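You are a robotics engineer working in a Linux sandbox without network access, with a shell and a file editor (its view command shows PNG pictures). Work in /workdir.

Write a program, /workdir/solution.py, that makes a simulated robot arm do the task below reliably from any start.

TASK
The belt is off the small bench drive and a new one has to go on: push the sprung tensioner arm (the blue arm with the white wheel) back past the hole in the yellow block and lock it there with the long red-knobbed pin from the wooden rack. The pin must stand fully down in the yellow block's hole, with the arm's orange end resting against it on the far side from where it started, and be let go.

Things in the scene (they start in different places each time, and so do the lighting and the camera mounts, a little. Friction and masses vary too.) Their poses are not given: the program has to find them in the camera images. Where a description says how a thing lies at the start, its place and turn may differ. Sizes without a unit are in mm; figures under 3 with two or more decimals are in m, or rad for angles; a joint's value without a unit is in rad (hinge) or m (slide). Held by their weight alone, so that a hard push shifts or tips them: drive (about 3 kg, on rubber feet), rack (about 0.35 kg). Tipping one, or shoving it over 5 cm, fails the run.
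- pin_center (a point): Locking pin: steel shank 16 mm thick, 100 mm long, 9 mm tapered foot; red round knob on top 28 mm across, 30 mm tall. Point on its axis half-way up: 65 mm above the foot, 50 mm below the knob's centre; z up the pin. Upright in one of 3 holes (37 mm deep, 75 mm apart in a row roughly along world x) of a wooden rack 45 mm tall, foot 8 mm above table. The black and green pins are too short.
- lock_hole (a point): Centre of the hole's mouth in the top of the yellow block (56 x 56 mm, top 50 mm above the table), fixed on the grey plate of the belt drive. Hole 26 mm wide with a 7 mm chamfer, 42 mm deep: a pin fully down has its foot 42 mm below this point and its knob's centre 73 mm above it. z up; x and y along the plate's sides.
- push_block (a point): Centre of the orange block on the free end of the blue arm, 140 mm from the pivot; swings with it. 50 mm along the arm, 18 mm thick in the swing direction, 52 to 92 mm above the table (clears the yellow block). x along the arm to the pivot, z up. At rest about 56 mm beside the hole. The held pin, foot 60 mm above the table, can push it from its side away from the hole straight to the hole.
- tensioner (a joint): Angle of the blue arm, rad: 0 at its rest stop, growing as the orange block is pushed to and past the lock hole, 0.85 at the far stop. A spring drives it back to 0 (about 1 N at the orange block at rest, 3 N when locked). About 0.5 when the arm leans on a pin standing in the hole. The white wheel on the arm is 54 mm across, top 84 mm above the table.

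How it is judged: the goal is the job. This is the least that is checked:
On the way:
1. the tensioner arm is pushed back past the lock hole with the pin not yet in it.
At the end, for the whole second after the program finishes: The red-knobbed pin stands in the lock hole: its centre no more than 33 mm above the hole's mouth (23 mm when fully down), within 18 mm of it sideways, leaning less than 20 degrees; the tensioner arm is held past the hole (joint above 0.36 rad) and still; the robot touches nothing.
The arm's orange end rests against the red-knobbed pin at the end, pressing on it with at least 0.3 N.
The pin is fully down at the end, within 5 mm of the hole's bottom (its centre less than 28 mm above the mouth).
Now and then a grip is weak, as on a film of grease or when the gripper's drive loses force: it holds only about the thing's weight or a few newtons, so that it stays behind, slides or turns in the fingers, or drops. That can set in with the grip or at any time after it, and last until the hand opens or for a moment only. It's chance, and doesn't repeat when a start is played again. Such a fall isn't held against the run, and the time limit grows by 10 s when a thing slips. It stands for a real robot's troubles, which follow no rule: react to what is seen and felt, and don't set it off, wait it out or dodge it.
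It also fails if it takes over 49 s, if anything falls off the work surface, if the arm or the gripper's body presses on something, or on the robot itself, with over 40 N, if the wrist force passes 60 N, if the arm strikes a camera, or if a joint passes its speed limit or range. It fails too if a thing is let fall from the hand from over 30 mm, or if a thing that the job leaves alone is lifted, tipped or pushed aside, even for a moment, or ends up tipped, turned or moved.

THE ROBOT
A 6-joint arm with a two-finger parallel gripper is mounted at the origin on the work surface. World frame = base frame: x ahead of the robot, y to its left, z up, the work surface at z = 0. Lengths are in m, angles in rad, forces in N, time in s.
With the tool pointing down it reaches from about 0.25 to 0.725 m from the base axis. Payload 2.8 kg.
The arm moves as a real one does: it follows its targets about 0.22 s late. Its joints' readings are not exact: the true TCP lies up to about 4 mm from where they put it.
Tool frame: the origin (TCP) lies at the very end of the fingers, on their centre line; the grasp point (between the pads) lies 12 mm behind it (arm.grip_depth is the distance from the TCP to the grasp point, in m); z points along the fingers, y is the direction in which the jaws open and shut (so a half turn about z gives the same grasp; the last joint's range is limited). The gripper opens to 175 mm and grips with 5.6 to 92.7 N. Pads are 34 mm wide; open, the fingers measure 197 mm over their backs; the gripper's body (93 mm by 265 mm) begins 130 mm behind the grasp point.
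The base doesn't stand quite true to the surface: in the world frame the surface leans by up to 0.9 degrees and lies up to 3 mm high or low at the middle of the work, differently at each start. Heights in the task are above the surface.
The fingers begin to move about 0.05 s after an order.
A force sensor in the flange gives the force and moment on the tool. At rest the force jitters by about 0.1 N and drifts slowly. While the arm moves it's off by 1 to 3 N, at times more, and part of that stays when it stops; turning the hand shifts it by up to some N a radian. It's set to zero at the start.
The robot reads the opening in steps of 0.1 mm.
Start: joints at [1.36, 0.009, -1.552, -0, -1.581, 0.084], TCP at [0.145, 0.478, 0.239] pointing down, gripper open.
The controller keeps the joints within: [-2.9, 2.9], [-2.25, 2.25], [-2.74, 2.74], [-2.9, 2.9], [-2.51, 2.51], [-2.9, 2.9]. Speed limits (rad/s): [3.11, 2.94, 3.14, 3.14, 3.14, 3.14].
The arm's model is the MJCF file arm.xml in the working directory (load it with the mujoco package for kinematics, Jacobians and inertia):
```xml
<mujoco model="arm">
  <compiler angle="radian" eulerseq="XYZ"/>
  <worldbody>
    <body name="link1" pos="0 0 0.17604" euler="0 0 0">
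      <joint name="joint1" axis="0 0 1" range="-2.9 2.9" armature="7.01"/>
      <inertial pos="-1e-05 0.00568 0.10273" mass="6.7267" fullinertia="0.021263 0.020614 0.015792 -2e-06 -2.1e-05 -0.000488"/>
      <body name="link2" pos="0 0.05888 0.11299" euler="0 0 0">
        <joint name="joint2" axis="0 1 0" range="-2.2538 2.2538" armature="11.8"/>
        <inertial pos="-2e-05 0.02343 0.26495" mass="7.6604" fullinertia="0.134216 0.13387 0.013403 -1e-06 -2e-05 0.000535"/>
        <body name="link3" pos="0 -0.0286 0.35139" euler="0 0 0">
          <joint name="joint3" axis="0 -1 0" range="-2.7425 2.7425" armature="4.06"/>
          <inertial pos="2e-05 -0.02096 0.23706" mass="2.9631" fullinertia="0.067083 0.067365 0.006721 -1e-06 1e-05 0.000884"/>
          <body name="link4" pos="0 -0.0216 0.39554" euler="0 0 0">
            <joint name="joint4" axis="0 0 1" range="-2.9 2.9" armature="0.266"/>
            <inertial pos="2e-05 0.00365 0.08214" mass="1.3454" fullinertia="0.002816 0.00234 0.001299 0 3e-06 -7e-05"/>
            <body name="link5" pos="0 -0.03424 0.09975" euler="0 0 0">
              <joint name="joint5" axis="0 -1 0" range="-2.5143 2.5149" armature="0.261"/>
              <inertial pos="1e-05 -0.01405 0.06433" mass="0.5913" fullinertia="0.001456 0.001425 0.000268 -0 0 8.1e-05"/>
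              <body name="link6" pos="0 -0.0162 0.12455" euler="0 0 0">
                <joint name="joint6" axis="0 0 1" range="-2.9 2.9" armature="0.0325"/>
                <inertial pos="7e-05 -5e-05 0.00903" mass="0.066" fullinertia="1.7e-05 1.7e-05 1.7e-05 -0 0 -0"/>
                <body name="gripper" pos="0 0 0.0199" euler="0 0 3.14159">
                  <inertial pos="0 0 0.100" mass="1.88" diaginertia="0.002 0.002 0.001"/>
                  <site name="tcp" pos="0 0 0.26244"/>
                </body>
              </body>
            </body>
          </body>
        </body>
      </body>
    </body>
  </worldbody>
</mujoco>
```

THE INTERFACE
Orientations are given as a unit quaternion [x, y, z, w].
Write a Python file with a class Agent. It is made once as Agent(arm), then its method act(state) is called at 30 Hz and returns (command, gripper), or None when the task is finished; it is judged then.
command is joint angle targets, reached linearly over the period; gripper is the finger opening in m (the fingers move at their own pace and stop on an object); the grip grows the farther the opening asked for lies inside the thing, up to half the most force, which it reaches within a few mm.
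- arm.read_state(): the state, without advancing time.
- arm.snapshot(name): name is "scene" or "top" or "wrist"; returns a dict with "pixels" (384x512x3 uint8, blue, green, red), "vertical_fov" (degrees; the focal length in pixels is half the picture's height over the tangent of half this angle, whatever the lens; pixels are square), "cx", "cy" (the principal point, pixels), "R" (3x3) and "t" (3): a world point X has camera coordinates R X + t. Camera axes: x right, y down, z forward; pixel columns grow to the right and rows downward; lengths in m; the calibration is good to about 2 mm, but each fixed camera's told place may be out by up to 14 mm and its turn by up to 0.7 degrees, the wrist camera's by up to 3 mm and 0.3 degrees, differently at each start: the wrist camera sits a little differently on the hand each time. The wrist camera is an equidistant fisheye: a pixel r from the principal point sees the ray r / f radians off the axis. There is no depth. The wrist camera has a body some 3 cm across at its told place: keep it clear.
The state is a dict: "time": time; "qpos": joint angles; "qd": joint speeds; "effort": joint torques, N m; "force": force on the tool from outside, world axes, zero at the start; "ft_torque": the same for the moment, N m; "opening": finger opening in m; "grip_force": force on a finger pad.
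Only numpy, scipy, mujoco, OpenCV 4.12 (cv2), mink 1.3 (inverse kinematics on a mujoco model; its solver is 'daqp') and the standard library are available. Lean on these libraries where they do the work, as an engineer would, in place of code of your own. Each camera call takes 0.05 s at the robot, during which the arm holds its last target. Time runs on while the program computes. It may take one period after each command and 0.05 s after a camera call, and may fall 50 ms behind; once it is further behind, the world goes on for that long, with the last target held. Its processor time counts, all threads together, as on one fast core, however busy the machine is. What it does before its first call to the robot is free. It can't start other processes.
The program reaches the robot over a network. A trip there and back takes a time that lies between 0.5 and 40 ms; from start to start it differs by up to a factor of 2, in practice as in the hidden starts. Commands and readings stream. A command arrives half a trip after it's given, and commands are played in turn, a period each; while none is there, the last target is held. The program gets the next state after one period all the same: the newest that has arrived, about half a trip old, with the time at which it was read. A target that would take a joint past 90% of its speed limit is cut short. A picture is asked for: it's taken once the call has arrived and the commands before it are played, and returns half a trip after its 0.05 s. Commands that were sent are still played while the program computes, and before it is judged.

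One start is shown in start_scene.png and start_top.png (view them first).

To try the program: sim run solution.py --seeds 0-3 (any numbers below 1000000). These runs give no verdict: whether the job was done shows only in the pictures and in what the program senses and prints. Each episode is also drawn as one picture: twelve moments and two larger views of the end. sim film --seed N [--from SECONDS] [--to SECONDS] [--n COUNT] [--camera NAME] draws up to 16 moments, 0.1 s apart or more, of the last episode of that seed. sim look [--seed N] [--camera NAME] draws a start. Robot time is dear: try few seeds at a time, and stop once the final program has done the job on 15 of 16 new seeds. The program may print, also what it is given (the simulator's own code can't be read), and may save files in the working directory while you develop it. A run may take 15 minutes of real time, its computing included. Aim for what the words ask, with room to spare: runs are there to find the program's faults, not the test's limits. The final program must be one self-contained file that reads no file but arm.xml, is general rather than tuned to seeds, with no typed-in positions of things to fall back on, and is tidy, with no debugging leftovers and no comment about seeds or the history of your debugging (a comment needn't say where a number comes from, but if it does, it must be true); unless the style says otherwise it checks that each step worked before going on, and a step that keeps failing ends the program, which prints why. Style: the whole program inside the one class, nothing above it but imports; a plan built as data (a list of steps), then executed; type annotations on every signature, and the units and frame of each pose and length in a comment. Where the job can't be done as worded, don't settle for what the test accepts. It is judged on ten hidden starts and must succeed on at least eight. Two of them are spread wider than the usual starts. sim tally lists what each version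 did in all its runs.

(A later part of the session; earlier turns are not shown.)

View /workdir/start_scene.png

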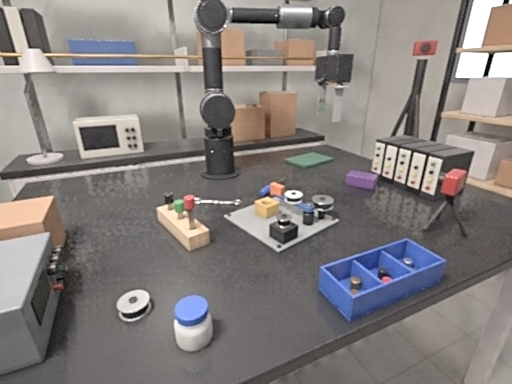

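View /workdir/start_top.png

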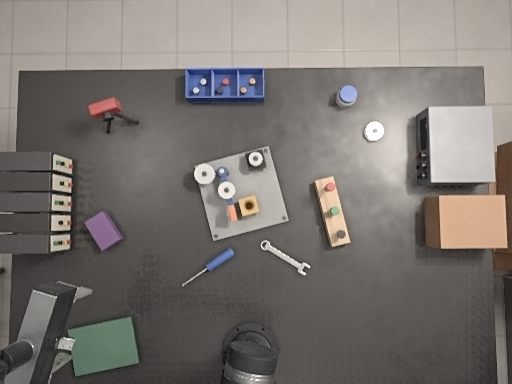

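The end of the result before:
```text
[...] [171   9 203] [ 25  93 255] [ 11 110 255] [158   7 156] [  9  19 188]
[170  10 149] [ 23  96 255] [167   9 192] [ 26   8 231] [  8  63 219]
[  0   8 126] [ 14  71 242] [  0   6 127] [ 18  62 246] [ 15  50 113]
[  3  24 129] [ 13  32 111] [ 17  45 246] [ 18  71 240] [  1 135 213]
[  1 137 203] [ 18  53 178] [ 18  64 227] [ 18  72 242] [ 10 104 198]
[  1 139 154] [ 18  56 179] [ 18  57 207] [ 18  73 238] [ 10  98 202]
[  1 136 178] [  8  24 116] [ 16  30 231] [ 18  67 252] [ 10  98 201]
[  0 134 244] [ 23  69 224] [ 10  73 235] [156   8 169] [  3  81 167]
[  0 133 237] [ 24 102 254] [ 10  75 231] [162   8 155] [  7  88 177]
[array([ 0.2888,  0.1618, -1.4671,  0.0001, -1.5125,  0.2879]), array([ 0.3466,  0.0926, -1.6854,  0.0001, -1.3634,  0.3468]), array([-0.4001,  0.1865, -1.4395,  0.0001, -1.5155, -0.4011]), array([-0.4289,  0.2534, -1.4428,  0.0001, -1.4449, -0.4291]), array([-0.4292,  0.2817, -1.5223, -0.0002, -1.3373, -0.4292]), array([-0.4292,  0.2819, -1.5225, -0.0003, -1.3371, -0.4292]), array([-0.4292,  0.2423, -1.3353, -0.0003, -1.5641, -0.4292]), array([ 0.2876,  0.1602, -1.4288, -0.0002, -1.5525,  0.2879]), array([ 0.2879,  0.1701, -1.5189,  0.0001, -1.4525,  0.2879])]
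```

```bash
cd /workdir; cat > solution.py <<'E'
from collections import deque
from typing import Any, Callable, Generator, NamedTuple, Optional

import cv2
import mink
import mujoco
import numpy as np
from scipy.optimize import least_squares
from scipy.spatial.transform import Rotation


class Agent:
    Ticks = Generator[None, None, Any]

    class Step(NamedTuple):
        name: str
        run: Callable[[], Generator[None, None, Any]]
        retry_from: str

    class Blob(NamedTuple):
        centre: np.ndarray
        width: float
        length: float
        area: float
        outline: np.ndarray

    class Failure(Exception):
        pass

    PERIOD = 1 / 30
    PIN_LENGTH = 0.130
    KNOB_RADIUS = 0.014
    SEAT_Z = 0.008
    BLOCK_Z = 0.050
    ORANGE_Z = 0.092
    PUSH_Z = 0.066
    CARRY_Z = 0.115
    GRIP_DEPTH = 0.032
    UP = np.array([0.0, 0.0, 1.0])
    COLOURS = {"red": (-24, 11, 85), "orange": (11, 29, 70), "yellow": (29, 75, 55), "wood": (16, 60, 35)}

    def __init__(self, arm: Any) -> None:
        self.arm = arm
        model = mujoco.MjModel.from_xml_path("arm.xml")
        self.commanded = mink.Configuration(model)
        self.measured = mink.Configuration(model)
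        self.task = mink.FrameTask("tcp", "site", position_cost=1.0, orientation_cost=0.5)
        self.limits = [mink.ConfigurationLimit(model)]
        self.state = arm.read_state()
        self.commanded.update(self.state["qpos"])
        self.position, self.rotation = self._tcp()
        self.opening = 0.11
        self.wrenches = deque(maxlen=8)
        self.plan = [
            self.Step("survey", self._survey, "survey"),
            self.Step("measure drive", self._measure_drive, "measure drive"),
            self.Step("grip pin", self._grip_pin, "grip pin"),
            self.Step("lift pin", self._lift_pin, "grip pin"),
            self.Step("carry", self._carry, "grip pin"),
            self.Step("push", self._push, "grip pin"),
            self.Step("insert", self._insert, "grip pin"),
            self.Step("release", self._release, "release"),
        ]
        self.program = self._execute()

    def act(self, state: dict) -> Optional[tuple[np.ndarray, float]]:
        self.state = state
        self.wrenches.append(np.r_[state["force"], state["ft_torque"]])
        try:
            next(self.program)
        except StopIteration:
            return None
        return self.commanded.q.copy(), self.opening

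    def _execute(self) -> Ticks:
        for step in self.plan:
            try:
                yield from step.run()
                print(step.name, round(self.state['time'], 2))
            except self.Failure as reason:
                print(step.name, reason)
                yield from self._wait(1.5)
                self._snapshot("wrist"); self._snapshot("scene")
                return

    def _survey(self) -> Ticks:
        shot = self._snapshot("top")
        self.hole, self.orange = self._see_drive(shot, np.array([0.4, 0.0]), 0.5, 0.002)
        self.knob = self._see_racked_knob(shot)
        yield

    def _measure_drive(self) -> Ticks:
        for z, half in ((0.19, 0.15), (0.16, 0.12)):
            yield from self._look_at(self.hole[:2], z, self._hand_down(0.0))
            self.hole, self.orange = self._see_drive(self._snapshot("wrist"), self.hole[:2], half, 0.0005)
            print('hole', self.hole, self.orange)
        across = self.hole[:2] - self.orange[:2]
        self.push_direction = np.r_[across / np.linalg.norm(across), 0.0]
        yaw = np.arctan2(across[1], across[0]) + np.pi / 2
        self.push_rotation = self._hand_down((yaw + np.pi / 2) % np.pi - np.pi / 2)

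    def _grip_pin(self) -> Ticks:
        hand = self._hand_down(0.0)
        yield from self._look_at(self.knob[:2], 0.19, hand)
        self.knob = self._see_knob(self._snapshot("wrist"), self.knob, 0.05)
        print('knob', self.knob)
        self.opening = 0.06
        yield from self._move(self.knob + 0.015 * self.UP, hand)
        yield from self._settle()
        self.knob = self._see_knob(self._snapshot("wrist"), self.knob, 0.03)
        print('knob', self.knob)
        yield from self._move(self.knob - self.GRIP_DEPTH * self.UP, hand, 0.12)
        yield from self._settle()
        self.opening = 0.0
        yield from self._wait(0.5)
        self._check_grip()
        self.knob_in_hand = self._see_held_knob()

    def _lift_pin(self) -> Ticks:
        yield from self._move(self.position + 0.02 * self.UP, self.rotation, 0.06)
        yield from self._settle()
        self._check_pin()
        yield from self._move(self.position + (self.CARRY_Z - self.SEAT_Z - 0.02) * self.UP, self.rotation)

    def _carry(self) -> Ticks:
        start = self.orange - 0.035 * self.push_direction
        yield from self._move(self._tcp_for(start, self.CARRY_Z), self.push_rotation)
        self._check_pin()
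        yield from self._move(self._tcp_for(start, self.PUSH_Z), self.push_rotation, 0.1)
        yield from self._settle()
        self._check_pin()

    def _push(self) -> Ticks:
        yield from self._move(self._tcp_for(self.hole, self.PUSH_Z), self.push_rotation, 0.08)
        yield from self._settle()
        self._check_pin()

    def _insert(self) -> Ticks:
        yield from self._move(self._tcp_for(self.hole, self.SEAT_Z + 0.012), self.push_rotation, 0.06)
        yield from self._settle()
        rest = np.mean(self.wrenches, axis=0)
        floor = self.position[2] - 0.024
        while self.position[2] > floor and self.state["force"][2] - rest[2] < 4.0:
            self._aim(self.position - 0.008 * self.PERIOD * self.UP, self.rotation)
            yield
        self._aim(self._tcp()[0], self.rotation)
        print('contact', self.position)
        yield from self._wait(0.4)
        self._snapshot("wrist")

    def _release(self) -> Ticks:
        for self.opening in np.linspace(0.027, 0.11, 30):
            yield
        yield from self._wait(0.3)
        self._snapshot("wrist")
        yield from self._move(self.position + 0.06 * self.UP, self.rotation)
        yield from self._settle()
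        self._snapshot("wrist")
        yield from self._look_at(self.hole[:2], 0.17, self.rotation)
        self._snapshot("wrist")
        self._snapshot("scene")

    def _check_grip(self) -> None:
        if abs(self.state["opening"] - 2 * self.KNOB_RADIUS) > 0.004:
            raise self.Failure("the knob is not between the fingers")

    def _check_pin(self) -> None:
        self._check_grip()
        print('in hand', (self._see_held_knob() * 1000).round(2), (self.knob_in_hand * 1000).round(2), self.state['grip_force'])

    def _tcp_for(self, point: np.ndarray, z: float) -> np.ndarray:
        foot = self.knob_in_hand + self.PIN_LENGTH * self.UP
        return np.r_[point[:2], z] - self.push_rotation @ foot

    # Motion

    def _tcp(self) -> tuple[np.ndarray, np.ndarray]:
        self.measured.update(self.state["qpos"])
        pose = self.measured.get_transform_frame_to_world("tcp", "site").as_matrix()
        return pose[:3, 3], pose[:3, :3]

    def _hand_down(self, yaw: float) -> np.ndarray:
        return Rotation.from_euler("xz", [np.pi, yaw]).as_matrix()

    def _aim(self, position: np.ndarray, rotation: np.ndarray) -> None:
        self.task.set_target(mink.SE3.from_rotation_and_translation(mink.SO3.from_matrix(rotation), position))
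        for _ in range(3):
            velocity = mink.solve_ik(self.commanded, [self.task], 1.0, "daqp", 1e-5, limits=self.limits)
            self.commanded.integrate_inplace(velocity, 1.0)
        self.position, self.rotation = position, rotation

    def _move(self, position: np.ndarray, rotation: np.ndarray, speed: float = 0.35) -> Ticks:
        start, start_rotation = self.position, self.rotation
        turn = Rotation.from_matrix(rotation @ start_rotation.T).as_rotvec()
        distance = np.linalg.norm(position - start)
        duration = max(distance / speed, np.linalg.norm(turn) / 0.9, np.sqrt(distance * 5.8 / 1.2), 0.2)
        for u in np.linspace(0, 1, int(duration / self.PERIOD) + 2)[1:]:
            share = u ** 3 * (10 - 15 * u + 6 * u * u)
            self._aim(start + share * (position - start), Rotation.from_rotvec(share * turn).as_matrix() @ start_rotation)
            yield

    def _wait(self, duration: float) -> Ticks:
        for _ in range(round(duration / self.PERIOD)):
            yield

    def _settle(self) -> Ticks:
        for tick in range(24):
            if tick >= 7 and np.linalg.norm(self._tcp()[0] - self.position) < 0.001:
                return
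            yield

    def _look_at(self, xy: np.ndarray, z: float, rotation: np.ndarray) -> Ticks:
        yield from self._move(np.r_[xy - (rotation @ np.array([0.064, -0.019, 0]))[:2], z], rotation)
        yield from self._settle()

    # Vision

    def _snapshot(self, name: str) -> dict:
        return dict(self.arm.snapshot(name), name=name)

    def _project(self, shot: dict, points: np.ndarray) -> np.ndarray:
        local = points @ np.asarray(shot["R"]).T + shot["t"]
        focal = shot["pixels"].shape[0] / 2 / np.tan(np.radians(shot["vertical_fov"]) / 2)
        scale = 1 / local[..., 2]
        if shot["name"] == "wrist":
            radius = np.hypot(local[..., 0], local[..., 1]) + 1e-9
            scale = np.arctan2(radius, local[..., 2]) / radius
        return focal * local[..., :2] * scale[..., None] + (shot["cx"], shot["cy"])

    def _plan_view(self, shot: dict, centre: np.ndarray, half: float, step: float) -> np.ndarray:
        axis = np.linspace(-half, half, 41)
        x, y = np.meshgrid(axis, axis)
        pixels = self._project(shot, centre + np.dstack([x, y, 0 * x])).astype(np.float32)
        size = round(2 * half / step) + 1
        shrink = step / (axis[1] - axis[0])
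        pixels = cv2.warpAffine(pixels, np.diag([1 / shrink, 1 / shrink, 0])[:2], (size, size), borderMode=cv2.BORDER_REPLICATE)
        return cv2.remap(shot["pixels"], pixels, None, cv2.INTER_LINEAR)

    def _mask(self, view: np.ndarray, colour: str) -> np.ndarray:
        low, high, saturation = self.COLOURS[colour]
        hsv = cv2.cvtColor(view, cv2.COLOR_BGR2HSV)
        hue = (hsv[..., 0].astype(np.int16) * 2 + 180) % 360 - 180
        return ((hue >= low) & (hue < high) & (hsv[..., 1] > saturation) & (hsv[..., 2] > 60)).astype(np.uint8)

    def _blobs(self, shot: dict, colour: str, centre: np.ndarray, half: float, step: float) -> list[Blob]:
        mask = self._mask(self._plan_view(shot, centre, half, step), colour)
        size = max(3, round(0.004 / step) | 1)
        mask = cv2.morphologyEx(mask, cv2.MORPH_OPEN, cv2.getStructuringElement(cv2.MORPH_ELLIPSE, (size, size)))
        blobs = []
        for contour in cv2.findContours(mask, cv2.RETR_EXTERNAL, cv2.CHAIN_APPROX_NONE)[0]:
            middle, sides, _ = cv2.minAreaRect(contour)
            corner = centre[:2] - half
            blobs.append(self.Blob(np.r_[corner + step * np.array(middle), centre[2]], step * (min(sides) + 1),
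                                   step * (max(sides) + 1), step ** 2 * cv2.contourArea(contour), corner + step * contour[:, 0]))
        return [blob for blob in blobs if blob.area > 1e-4]

    def _see_drive(self, shot: dict, near: np.ndarray, half: float, step: float) -> tuple[np.ndarray, np.ndarray]:
        pairs = [
            (abs(yellow.width - 0.056) + abs(yellow.length - 0.056) + abs(orange.width - 0.018) + abs(orange.length - 0.050)
             + abs(np.linalg.norm((yellow.centre - orange.centre)[:2]) - 0.056), yellow, orange)
            for orange in self._blobs(shot, "orange", np.r_[near, self.ORANGE_Z], half, step)
            for yellow in self._blobs(shot, "yellow", np.r_[near, self.BLOCK_Z], half, step)]
        misfit, yellow, orange = min(pairs, key=lambda pair: pair[0], default=(np.inf, None, None))
        if misfit > 0.05:
            raise self.Failure("the yellow and orange blocks are not to be seen")
        print('misfit', misfit, yellow[1:3], orange[1:3])
        return yellow.centre, orange.centre

    def _see_racked_knob(self, shot: dict) -> np.ndarray:
        best, found = 0.1, None
        for blob in self._blobs(shot, "red", np.array([0.4, 0.0, self.SEAT_Z + self.PIN_LENGTH]), 0.5, 0.002):
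            if 0.016 < blob.width and blob.length < 0.048 and np.hypot(*blob.centre[:2]) < 0.78:
                wood = self._mask(self._plan_view(shot, blob.centre, 0.05, 0.002), "wood").mean()
                if wood > best:
                    best, found = wood, blob.centre
        if found is None:
            raise self.Failure("no red knob is to be seen in the rack")
        return found

    def _see_knob(self, shot: dict, near: np.ndarray, half: float) -> np.ndarray:
        blobs = [blob for blob in self._blobs(shot, "red", near, half, 0.00025) if blob.width > 0.016]
        if not blobs:
            raise self.Failure("the red knob is not to be seen")
        blob = max(blobs, key=lambda each: each.area)
        away = blob.centre[:2] + (np.asarray(shot["R"]).T @ shot["t"])[:2]
        rim = blob.outline[(blob.outline - blob.centre[:2]) @ away > -0.004 * max(np.linalg.norm(away), 0.02)]
        fit = least_squares(lambda c: np.linalg.norm(rim - c, axis=1) - self.KNOB_RADIUS, blob.centre[:2], loss="soft_l1", f_scale=0.0005)
        return np.r_[fit.x, near[2]]

    def _see_held_knob(self) -> np.ndarray:
        shot = self._snapshot("wrist")
        self.state = self.arm.read_state()
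        position, rotation = self._tcp()
        return rotation.T @ (self._see_knob(shot, position + self.GRIP_DEPTH * self.UP, 0.03) - position)
E
cat > dev/hook.py <<'E'

import pickle as _pk, time as _tm, os as _os
_Base = Agent
class Agent(_Base):
    def __init__(s, arm):
        s._pics=[]; s._log=[]; s._file=f'dev/log/{_tm.time():.2f}.pk'; print('LOG',s._file)
        np.set_printoptions(precision=4,suppress=True,linewidth=200)
        super().__init__(arm)
    def _snapshot(s,name):
        c=super()._snapshot(name); s._pics.append(dict(c,time=s.state['time'],qpos=s.state['qpos'])); return c
    def _dump(s): _pk.dump((s._pics,np.array(s._log)),open(s._file,'wb'))
    def act(s,st):
        try: r=super().act(st)
        except Exception:
            s._dump(); raise
        s._log.append(np.r_[st['time'],s.position,s._tcp()[0],st['force'],st['ft_torque'],st['opening'],st['grip_force']])
        if r is None or (st['time']>48.5 and not _os.path.exists(s._file)): s._dump()
        return r
E
mkdir -p dev/log; cat > go.sh <<'E'
#!/bin/bash
cd /workdir; cat solution.py dev/hook.py $2 > devrun.py; sim run devrun.py --seeds $1
E
chmod +x go.sh; ./go.sh 2-4
```

```text
seed 2: ran (21.6 s)
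  peaks (forces smoothed over 0.04 s; joint_speed as a share of its limit): {'wrist_N': 9.0, 'joint_speed': 0.54}
  printed:
    LOG dev/log/1799217384.72.pk
    misfit 0.03727462548259564 (0.069040283203125, 0.07157009887695312) (0.02223857879638672, 0.04563943862915039)
    survey 0.1
    misfit 0.01649541633392319 (0.060835567474365235, 0.06200119400024414) (0.021845373153686523, 0.051096439361572266)
    hole [ 0.4543 -0.0127  0.05  ] [0.4607 0.0422 0.092 ]
    misfit 0.01642173776017527 (0.060905391693115235, 0.061436321258544924) (0.02151262664794922, 0.05150152587890625)
    hole [ 0.4545 -0.0126  0.05  ] [0.4611 0.042  0.092 ]
    measure drive 3.22
    knob [ 0.5718 -0.2967  0.138 ]
    knob [ 0.5721 -0.2972  0.138 ]
    grip pin 7.82
    in hand [ -0.21   0.59 -32.  ] [ -0.06   0.83 -32.  ] 46.25189423561096
    lift pin 9.37
    in hand [  1.91   5.53 -32.  ] [ -0.06   0.83 -32.  ] 46.25192329287529
    in hand [ -0.5   -0.12 -32.  ] [ -0.06   0.83 -32.  ] 46.252592615783215
    carry 11.9
    in hand [ -0.14  -0.02 -32.  ] [ -0.06   0.83 -32.  ] 46.300303637981415
    push 13.55
    contact [ 0.4547 -0.0118  0.1086]
    insert 16.48
    release 20.12
seed 3: ran (22.04 s)
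  peaks (forces smoothed over 0.04 s; joint_speed as a share of its limit): {'wrist_N': 9.56, 'joint_speed': 0.41}
  printed:
    LOG dev/log/1799217384.56.pk
    misfit 0.04224127977713752 (0.068, 0.07) (0.024, 0.042)
    survey 0.11
    misfit 0.019376781814495318 (0.06177642822265625, 0.062363651275634764) (0.022530380249023436, 0.05030044174194336)
    hole [0.4136 0.1414 0.05  ] [0.3986 0.1928 0.092 ]
    misfit 0.018271675525431224 (0.06164500045776367, 0.06273899841308594) (0.021848163604736327, 0.04996470260620117)
    hole [0.4137 0.1413 0.05  ] [0.3984 0.1931 0.092 ]
    measure drive 3.01
    knob [ 0.4676 -0.2215  0.138 ]
    knob [ 0.469  -0.2205  0.138 ]
    grip pin 7.92
    in hand [  0.45   0.28 -32.  ] [  0.45   0.25 -32.  ] 46.32645310135558
    lift pin 9.47
    in hand [ -1.48   6.97 -31.99] [  0.45   0.25 -32.  ] 46.32608737447299
    in hand [ -1.25   0.99 -32.  ] [  0.45   0.25 -32.  ] 46.32655501132831
    carry 12.12
    in hand [ -0.52   0.63 -32.  ] [  0.45   0.25 -32.  ] 46.37175040785223
    push 13.69
    contact [0.4132 0.1414 0.107 ]
    insert 16.82
    release 20.54
seed 4: ran (22.65 s)
  peaks (forces smoothed over 0.04 s; joint_speed as a share of its limit): {'wrist_N': 8.68, 'joint_speed': 0.45}
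  printed:
    LOG dev/log/1799217384.56.pk
    misfit 0.038116051541701106 (0.06714291381835938, 0.06840782165527344) (0.027223705291748047, 0.04759669494628906)
    survey 0.1
    misfit 0.0136758003550131 (0.05979611206054688, 0.06046878433227539) (0.020882946014404297, 0.05075078964233398)
    hole [0.5646 0.0827 0.05  ] [0.5717 0.1365 0.092 ]
    misfit 0.014379252860346636 (0.05970351409912109, 0.06019903564453125) (0.02152914810180664, 0.05062210083007813)
    hole [0.5648 0.0826 0.05  ] [0.5717 0.1358 0.092 ]
    measure drive 3.18
    knob [ 0.5558 -0.4091  0.138 ]
    knob [ 0.5571 -0.4108  0.138 ]
    grip pin 8.33
    in hand [ -0.86   1.56 -32.  ] [ -0.91   1.61 -32.  ] 46.350349858403206
    lift pin 9.88
    in hand [ -0.52   7.25 -32.  ] [ -0.91   1.61 -32.  ] 46.34912699460983
    in hand [ -1.27   1.08 -32.  ] [ -0.91   1.61 -32.  ] 46.349757090210915
    carry 12.67
    in hand [ -1.02   1.03 -32.  ] [ -0.91   1.61 -32.  ] 46.355752386152744
    push 14.18
    contact [0.566  0.084  0.1046]
    insert 17.62
    release 21.18
seed 2 drawn, picture: /workdir/pics/film_5_2.png
seed 3 drawn, picture: /workdir/pics/film_5_3.png
seed 4 drawn, picture: /workdir/pics/film_5_4.png
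3 run
```

View /workdir/pics/film_5_2.png

```bash
cd /workdir; sed -i 's/{_tm.time():.2f}.pk/{_tm.time():.0f}_{_os.urandom(2).hex()}.pk/' dev/hook.py; cat > dev/show.py <<'E'
import cv2,numpy as np,pickle,sys
pics,log=pickle.load(open(sys.argv[1],'rb'))
full=len(sys.argv)>2
t0=float(sys.argv[2]) if full else 0
im=[]
for c in pics:
    if c['time']<t0 or (not full and c['name']!='wrist'): continue
    i=c['pixels'].copy() if full else cv2.resize(c['pixels'][110:270,195:355],None,fx=2.4,fy=2.4,interpolation=cv2.INTER_CUBIC)
    cv2.putText(i,f"{c['time']:.1f}",(5,20),0,.7,(0,255,255),2); im.append(i)
n=3 if full else 4
im=im[:12] if full else im[-20:]
while len(im)%n: im.append(im[0]*0)
cv2.imwrite('m.png',np.vstack([np.hstack(im[i:i+n]) for i in range(0,len(im),n)]))
E
cat > dev/tr.py <<'E'
import numpy as np,pickle,sys
np.set_printoptions(precision=2,suppress=True,linewidth=200)
pics,log=pickle.load(open(sys.argv[1],'rb'))
log[:,1:7]*=1000; log[:,13]*=1000
for r in log[(log[:,0]>float(sys.argv[2]))&(log[:,0]<float(sys.argv[3]))][::int(sys.argv[4])]: print(' '.join(f'{v:7.2f}' for v in r))
E
python3 dev/show.py dev/log/1799217384.72.pk; python3 dev/tr.py dev/log/1799217384.72.pk 11.5 18 3
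```

View /workdir/m.png

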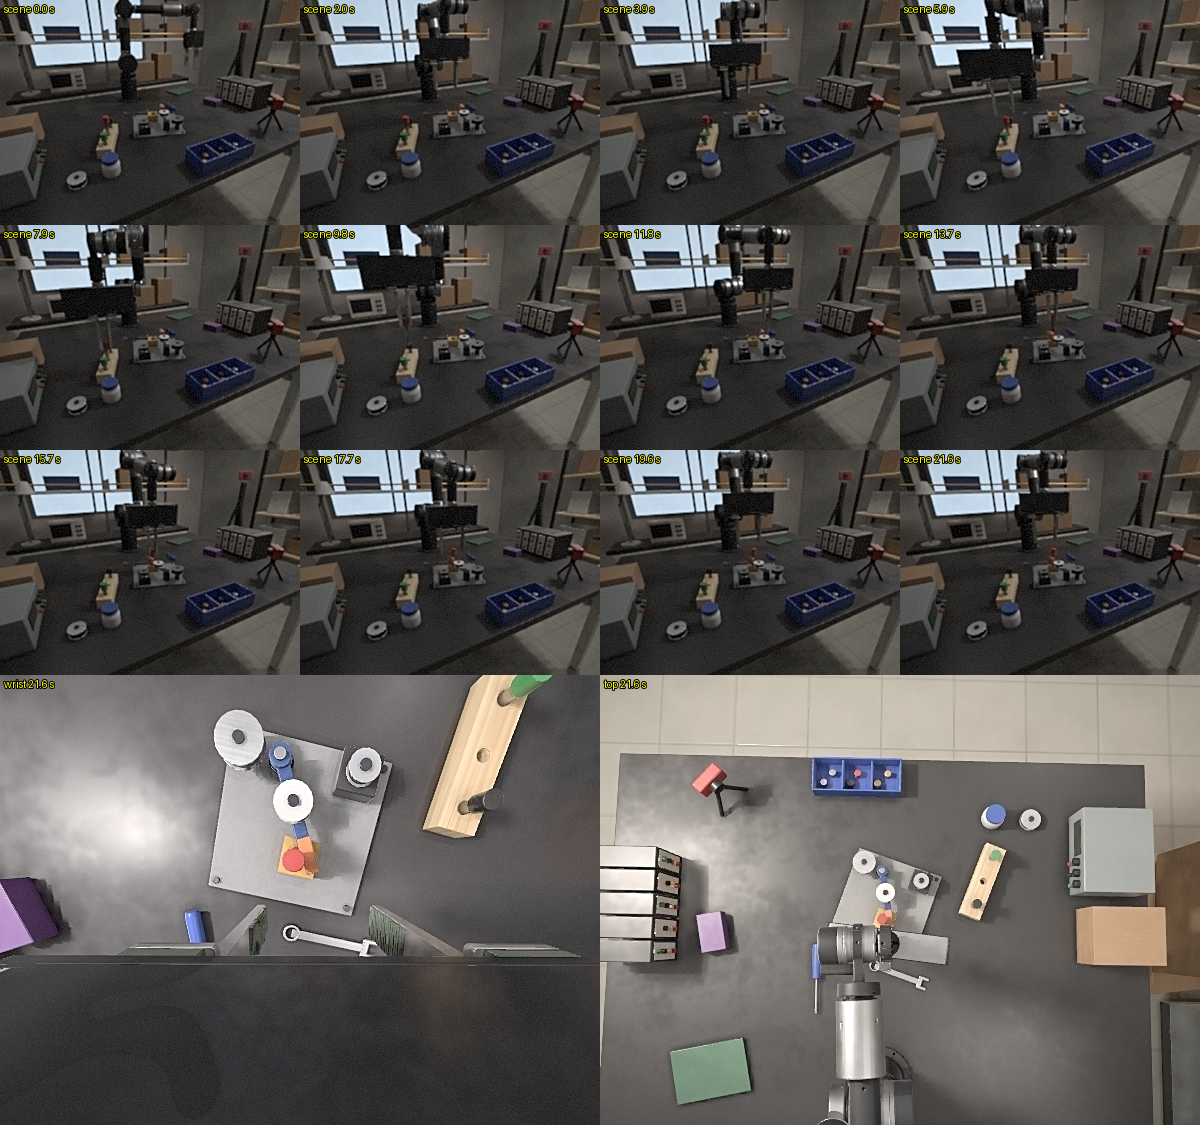

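```text
  11.52  465.38   77.56  164.00  464.82   77.00  169.93   -2.70   -1.65   -3.35    0.03    0.00   -0.05   27.24   46.25
  11.62  465.38   77.56  164.00  465.23   77.25  166.63   -2.88   -0.99   -2.51    0.01   -0.04   -0.05   27.24   46.25
  11.72  465.38   77.56  164.00  465.58   77.42  165.46   -2.64   -1.62   -1.50    0.03   -0.02   -0.03   27.24   46.25
  11.82  465.38   77.53  164.00  465.61   77.50  164.56   -2.65   -1.86   -1.13    0.02   -0.01   -0.03   27.24   46.25
  12.00  465.24   76.35  164.00  465.54   77.49  164.32   -2.47   -1.66   -1.19    0.00   -0.01   -0.03   27.24   46.25
  12.10  464.71   71.97  164.00  465.47   77.47  164.16   -2.41   -1.69   -1.34    0.00   -0.03   -0.04   27.24   46.25
  12.20  463.72   63.68  164.00  465.17   77.39  163.83   -2.72   -1.60   -1.21    0.04   -0.05   -0.03   27.24   46.25
  12.30  462.31   51.89  164.00  464.44   75.39  162.78   -2.64   -0.51   -1.48    0.12   -0.02   -0.02   27.24   46.25
  12.40  460.62   37.82  164.00  463.66   69.20  162.20   -3.02   -0.20   -1.50    0.13   -0.04   -0.04   27.24   46.25
  12.50  458.86   23.15  164.00  463.03   59.61  162.80   -0.82   -0.21   -2.16    0.70   -0.30   -0.03   27.24   46.28
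  12.60  457.25    9.67  164.00  462.08   47.66  163.50   -3.54    0.18   -2.32    0.77   -0.06   -0.05   27.24   46.29
  12.70  455.96   -1.06  164.00  460.85   33.90  163.86   -3.06   -0.20   -0.85    0.84    0.01   -0.05   27.24   46.29
  12.80  455.12   -8.04  164.00  459.47   20.27  163.96   -3.09    1.55   -1.86    0.88    0.07   -0.07   27.24   46.30
  12.90  454.74  -11.20  164.00  458.21    8.33  163.98   -3.07    1.11   -2.11    0.87   -0.15   -0.03   27.24   46.30
  13.00  454.68  -11.74  164.00  457.12   -0.73  164.05   -2.65    0.28   -2.02    0.90   -0.12   -0.04   27.24   46.30
  13.10  454.68  -11.74  164.00  455.90   -6.43  164.00   -2.67    0.88   -1.35    0.89   -0.07   -0.02   27.24   46.30
  13.20  454.68  -11.74  164.00  455.26   -9.16  163.93   -3.23    0.99   -1.90    0.93   -0.06   -0.05   27.24   46.30
  13.30  454.68  -11.74  164.00  454.97  -10.19  163.91   -3.49    1.55   -1.28    0.96   -0.05   -0.04   27.24   46.30
  13.40  454.68  -11.74  164.00  454.83  -10.60  163.91   -3.13    0.99   -1.15    0.97   -0.04   -0.03   27.24   46.30
  13.58  454.68  -11.74  163.77  454.70  -10.97  163.92   -3.44    0.93   -1.79    0.98   -0.03   -0.04   27.24   46.30
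  13.68  454.68  -11.74  161.03  454.68  -11.10  163.92   -3.27    1.37   -1.68    0.99   -0.04   -0.02   27.24   46.30
  13.78  454.68  -11.74  154.35  454.49  -11.21  163.74   -2.71    1.53   -1.34    1.02   -0.03   -0.04   27.24   46.30
  13.88  454.68  -11.74  144.58  453.31  -11.60  162.38   -3.68    1.45   -0.71    0.94    0.12   -0.04   27.24   46.30
  13.98  454.68  -11.74  133.94  453.76  -11.68  158.67   -3.69    1.52   -0.51    0.94    0.20   -0.05   27.24   46.29
  14.08  454.68  -11.74  125.00  454.54  -11.67  151.74   -3.26    1.06   -0.49    1.01    0.16   -0.02   27.24   46.30
  14.18  454.68  -11.74  119.63  454.53  -11.68  141.96   -3.42    1.09   -0.57    0.98    0.14   -0.04   27.24   46.30
  14.28  454.68  -11.74  118.03  454.21  -11.69  132.22   -3.83    1.38   -1.84    0.95    0.14   -0.05   27.24   46.30
  14.38  454.68  -11.74  118.00  454.09  -11.70  124.98   -3.35    0.93   -1.89    0.91    0.16   -0.04   27.24   46.29
  14.48  454.68  -11.74  118.00  454.22  -11.69  121.00   -3.92    0.91   -1.33    0.93    0.17   -0.03   27.24   46.29
  14.58  454.68  -11.74  118.00  454.51  -11.68  119.40   -3.97    1.69   -1.28    0.91    0.22   -0.05   27.24   46.29
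  14.68  454.68  -11.74  117.47  454.72  -11.80  118.80   -3.48    1.14   -1.09    0.90    0.21   -0.03   27.24   46.29
  14.78  454.68  -11.74  116.67  454.82  -11.79  118.47   -3.77    1.31   -1.30    0.91    0.21   -0.04   27.24   46.29
  14.88  454.68  -11.74  115.87  454.87  -11.79  118.01   -3.77    1.29   -1.34    0.92    0.18   -0.03   27.24   46.29
  14.98  454.68  -11.74  115.07  454.84  -11.79  117.30   -3.88    1.26   -0.78    0.92    0.14   -0.04   27.24   46.29
  15.08  454.68  -11.74  114.27  454.78  -11.80  116.50   -4.16    1.57   -0.93    0.92    0.14   -0.04   27.24   46.29
  15.18  454.68  -11.74  113.47  454.72  -11.80  115.68   -4.01    1.62   -0.95    0.91    0.14   -0.06   27.24   46.29
  15.28  454.68  -11.74  112.67  454.70  -11.80  114.88   -4.09    1.48   -0.73    0.90    0.13   -0.03   27.24   46.29
  15.38  454.68  -11.74  111.87  454.69  -11.81  114.08   -3.63    1.73   -0.87    0.91    0.15   -0.04   27.24   46.29
  15.48  454.68  -11.74  111.07  454.68  -11.80  113.27   -3.69    1.21    0.03    0.87    0.15   -0.05   27.24   46.29
  15.58  454.68  -11.74  110.27  454.68  -11.80  112.48   -3.78    1.53   -0.49    0.88    0.15   -0.03   27.24   46.29
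  15.68  454.68  -11.74  109.47  454.69  -11.80  111.68   -3.31    1.41   -0.59    0.91    0.15   -0.03   27.24   46.29
  15.78  454.68  -11.74  108.67  454.69  -11.81  110.89   -3.72    1.49   -0.58    0.90    0.14   -0.04   27.24   46.29
  15.88  454.68  -11.74  107.87  454.69  -11.80  110.08   -3.51    1.67   -0.88    0.90    0.14   -0.04   27.24   46.29
  15.98  454.68  -11.74  107.07  454.69  -11.80  109.28   -3.54    1.44   -0.70    0.89    0.15   -0.05   27.24   46.29
  16.08  454.73  -11.82  108.57  454.73  -11.82  108.57   -4.29    1.39    5.49    0.89    0.23   -0.05   27.24   46.26
  16.18  454.73  -11.82  108.57  455.09  -11.80  108.51   -4.57    0.76    8.95    0.72    0.47   -0.03   27.24   46.24
  16.28  454.73  -11.82  108.57  455.11  -11.91  108.51   -4.25    1.55    8.44    0.96    0.44   -0.04   27.24   46.25
  16.38  454.73  -11.82  108.57  455.11  -11.94  108.51   -4.69    1.75    8.92    1.05    0.45   -0.04   27.24   46.26
  16.48  454.73  -11.82  108.57  455.11  -11.95  108.51   -4.50    1.87    8.90    1.05    0.44   -0.04   27.24   46.26
  16.67  454.73  -11.82  108.57  455.10  -11.95  108.50   -4.32    1.71    8.41    1.07    0.45   -0.04   27.24   46.26
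  16.77  454.73  -11.82  108.57  455.09  -12.13  108.46   -3.53   -1.25    1.65    0.41    0.02   -0.03   31.97    0.93
  16.87  454.73  -11.82  108.57  455.07  -12.17  108.44   -3.54   -2.09   -0.42    0.16    0.01   -0.05   40.03    0.44
  16.97  454.73  -11.82  108.57  455.08  -12.18  108.45   -3.07   -2.01    0.12    0.01   -0.02   -0.04   48.51    0.00
  17.07  454.73  -11.82  108.57  455.08  -12.19  108.45   -3.26   -1.37   -0.20    0.02   -0.04   -0.05   57.13    0.00
  17.17  454.73  -11.82  108.57  455.09  -12.18  108.45   -3.46   -1.76    0.27    0.01   -0.03   -0.04   65.75    0.00
  17.27  454.73  -11.82  108.57  455.08  -12.18  108.45   -3.28   -1.93   -0.07    0.01   -0.04   -0.06   74.36    0.00
  17.37  454.73  -11.82  108.57  455.08  -12.19  108.45   -3.26   -1.72    0.29    0.02   -0.03   -0.04   82.84    0.00
  17.47  454.73  -11.82  108.57  455.08  -12.18  108.45   -3.71   -2.09    0.07    0.02   -0.03   -0.05   91.46    0.00
  17.57  454.73  -11.82  108.57  455.09  -12.19  108.45   -3.24   -1.79   -0.01    0.01   -0.03   -0.05  100.08    0.00
  17.67  454.73  -11.82  108.57  455.09  -12.19  108.45   -3.28   -2.02   -0.17    0.01   -0.05   -0.05  107.86    0.00
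  17.77  454.73  -11.82  108.57  454.96  -12.20  108.45   -3.09   -1.71   -0.41    0.01   -0.05   -0.05  109.81    0.00
  17.87  454.73  -11.82  108.68  454.77  -12.21  108.45   -2.87   -1.43    0.15    0.03   -0.04   -0.05  109.95    0.00
```

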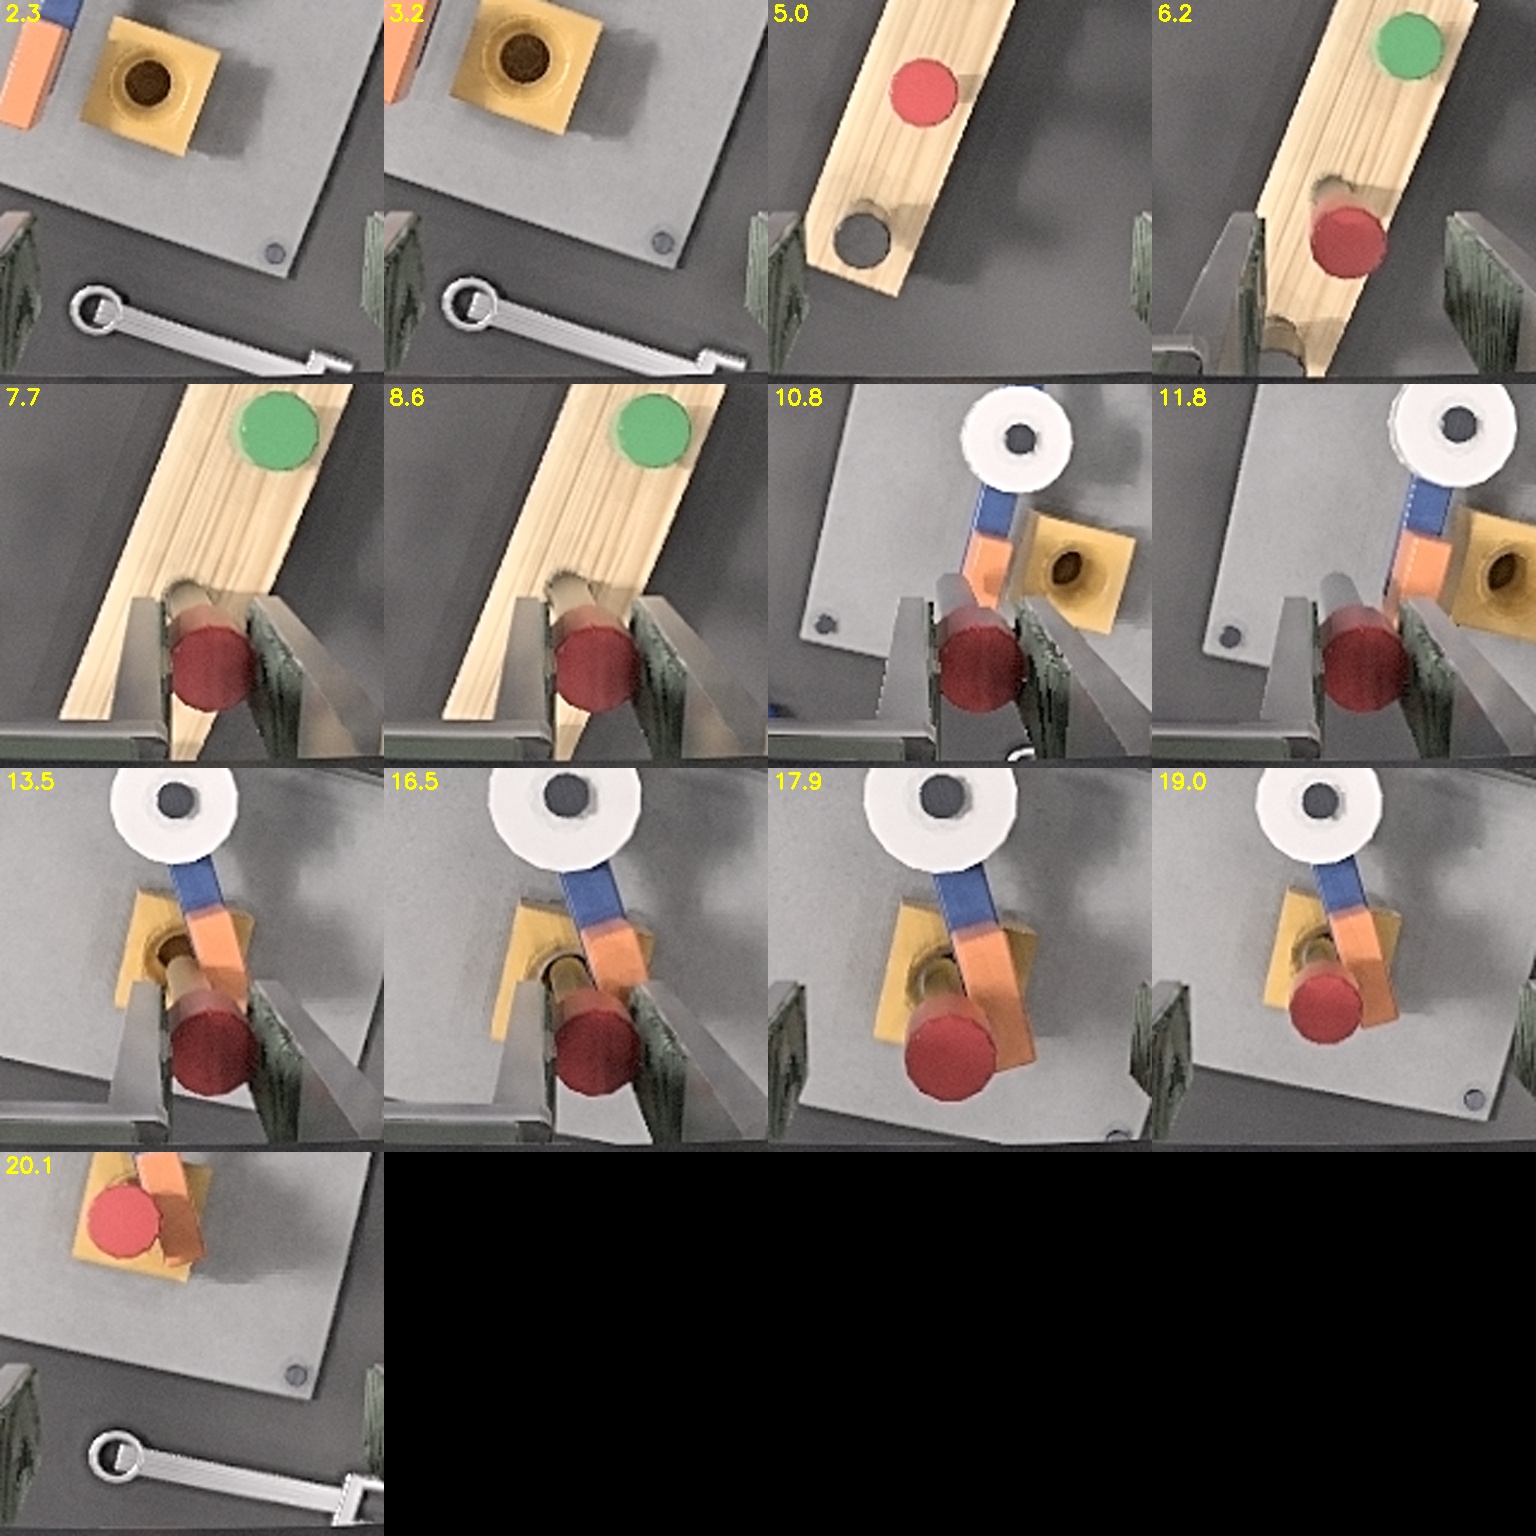

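```bash
cd /workdir; ./go.sh 5-10 | grep -v -e misfit -e '^    knob' -e '^    hole'
```

```bash
cd /workdir; cat > dev/drop0.py <<'E'

_B2=Agent
class Agent(_B2):
    def _carry(s):
        import random
        start = s.orange - 0.035 * s.push_direction
        u=random.Random(int(s.hole[0]*1e6)).choice([.4,.6,1.0]); print('u',u)
        yield from s._move(s.position+u*(s._tcp_for(start, s.CARRY_Z if u<1 else s.CARRY_Z)-s.position), s.push_rotation)
        if u==1: yield from s._move(s._tcp_for(start, s.PUSH_Z), s.push_rotation, .1)
        s.opening=0.031
        yield from s._wait(.8)
        s.opening=0.11
        s._snapshot('wrist')
        yield from s._move(np.r_[s.position[:2]-[.06,0],.25],s._hand_down(0))
        yield from s._wait(.5)
        s._snapshot('wrist'); s._snapshot('top')
        yield from s._wait(1)
        s._snapshot('wrist')
        raise s.Failure('x')
E
./go.sh 11-13 dev/drop0.py | grep -e LOG -e seed -e ' u '
```

```text
seed 5: ran (21.64 s)
  peaks (forces smoothed over 0.04 s; joint_speed as a share of its limit): {'wrist_N': 9.19, 'joint_speed': 0.45}
  printed:
    LOG dev/log/1799217463_27fa.pk
    survey 0.1
    measure drive 2.92
    grip pin 8.1
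    in hand [  0.72   0.8  -32.  ] [  0.37   0.82 -32.  ] 46.006593480706215
    lift pin 9.65
    in hand [  0.93   5.87 -32.  ] [  0.37   0.82 -32.  ] 46.00800096988678
    in hand [  0.76   1.08 -32.  ] [  0.37   0.82 -32.  ] 46.0082970187068
    carry 12.71
    in hand [  1.19   0.83 -32.  ] [  0.37   0.82 -32.  ] 46.110672913491726
    push 14.29
    contact [0.4656 0.257  0.1137]
    insert 16.59
    release 20.17
seed 6: ran (21.67 s)
  peaks (forces smoothed over 0.04 s; joint_speed as a share of its limit): {'wrist_N': 8.77, 'joint_speed': 0.42}
  printed:
    LOG dev/log/1799217463_835e.pk
    survey 0.1
    measure drive 2.98
    grip pin 7.88
    in hand [ -0.31   2.52 -32.  ] [ -0.36   2.54 -32.  ] 46.32670272141695
    lift pin 9.43
    in hand [  1.35   8.73 -32.  ] [ -0.36   2.54 -32.  ] 46.32698541507125
    in hand [ -0.24   2.96 -32.  ] [ -0.36   2.54 -32.  ] 46.32763473317027
    carry 12.07
    in hand [ -0.28   2.79 -32.  ] [ -0.36   2.54 -32.  ] 46.347658932209015
    push 13.58
    contact [0.4347 0.1292 0.1083]
    insert 16.55
    release 20.2
seed 7: ran (3.08 s)
  peaks (forces smoothed over 0.04 s; joint_speed as a share of its limit): {'wrist_N': 0.09, 'joint_speed': 0.0}
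  printed:
    LOG dev/log/1799217463_5728.pk
    survey the yellow and orange blocks are not to be seen
seed 8: ran (22.98 s)
  peaks (forces smoothed over 0.04 s; joint_speed as a share of its limit): {'wrist_N': 10.29, 'joint_speed': 0.39}
  printed:
    LOG dev/log/1799217463_e44c.pk
    survey 0.11
    measure drive 3.14
    grip pin 8.35
    in hand [ -1.41  -0.48 -32.  ] [ -1.    -0.66 -32.  ] 46.32257156074047
    lift pin 9.95
    in hand [ -3.71   4.38 -32.  ] [ -1.    -0.66 -32.  ] 46.32286733016372
    in hand [ -2.61  -0.77 -32.  ] [ -1.    -0.66 -32.  ] 46.32131349295378
    carry 12.9
    in hand [ -2.29  -0.78 -32.  ] [ -1.    -0.66 -32.  ] 46.31291650235653
    push 14.49
    contact [0.5409 0.1781 0.1058]
    insert 17.79
    release 21.48
seed 9: ran (22.28 s)
  peaks (forces smoothed over 0.04 s; joint_speed as a share of its limit): {'wrist_N': 9.64, 'joint_speed': 0.45}
  printed:
    LOG dev/log/1799217472_01f8.pk
    survey 0.11
    measure drive 3.24
    grip pin 7.95
    in hand [  0.67   1.5  -32.  ] [  0.65   1.55 -32.  ] 46.3246744684875
    lift pin 9.52
    in hand [  0.15   7.24 -32.  ] [  0.65   1.55 -32.  ] 46.324279848486185
    in hand [  1.45   0.7  -32.  ] [  0.65   1.55 -32.  ] 46.324686370790005
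    carry 12.03
    in hand [  1.25   1.46 -32.  ] [  0.65   1.55 -32.  ] 46.34796543046832
    push 13.72
    contact [0.5181 0.0787 0.1052]
    insert 17.09
    release 20.78
seed 10: ran (22.32 s)
  peaks (forces smoothed over 0.04 s; joint_speed as a share of its limit): {'wrist_N': 9.9, 'joint_speed': 0.44}
  printed:
    LOG dev/log/1799217511_5ff0.pk
    survey 0.11
    measure drive 3.17
    grip pin 8.22
    in hand [ -0.12  -1.61 -32.  ] [ -0.04  -1.61 -32.  ] 46.33501773700118
    lift pin 9.78
    in hand [ -0.46   4.34 -32.  ] [ -0.04  -1.61 -32.  ] 46.33496501483023
    in hand [ -0.36  -1.29 -32.  ] [ -0.04  -1.61 -32.  ] 46.33502818644047
    carry 12.53
    in hand [ -0.11  -1.58 -32.  ] [ -0.04  -1.61 -32.  ] 46.32741532288492
    push 14.09
    contact [0.563  0.1019 0.1082]
    insert 17.12
    release 20.82
seed 5 drawn, picture: /workdir/pics/film_11_5.png
seed 6 drawn, picture: /workdir/pics/film_11_6.png
seed 7 drawn, picture: /workdir/pics/film_11_7.png
seed 8 drawn, picture: /workdir/pics/film_11_8.png
seed 9 drawn, picture: /workdir/pics/film_11_9.png
seed 10 drawn, picture: /workdir/pics/film_11_10.png
6 run
```

```text
seed 11: ran (16.91 s)
    LOG dev/log/1799217561_6516.pk
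    u 0.6
seed 12: ran (3.06 s)
    LOG dev/log/1799217561_ed83.pk
seed 13: ran (16.69 s)
    LOG dev/log/1799217561_f67e.pk
    u 0.4
seed 11 drawn, picture: /workdir/pics/film_14_11.png
seed 12 drawn, picture: /workdir/pics/film_14_12.png
seed 13 drawn, picture: /workdir/pics/film_14_13.png
```

```bash
cd /workdir; python3 -c "
import cv2,numpy as np,pickle
L=lambda f:pickle.load(open('dev/log/'+f+'.pk','rb'))[0]
a=[c['pixels'] for c in L('1799217561_6516')[-6:]]; b=[c['pixels'] for c in L('1799217561_f67e')[-6:]]
t=[cv2.resize(L(f)[0]['pixels'][100:292,120:376],None,fx=2,fy=2) for f in ['1799217463_5728','1799217561_ed83']]
im=[a[0],a[1],a[2],b[0],b[1],b[2],a[4],t[0],t[1]]
cv2.imwrite('m.png',np.vstack([np.hstack(im[i:i+3]) for i in range(0,9,3)]))
"
```

View /workdir/m.png

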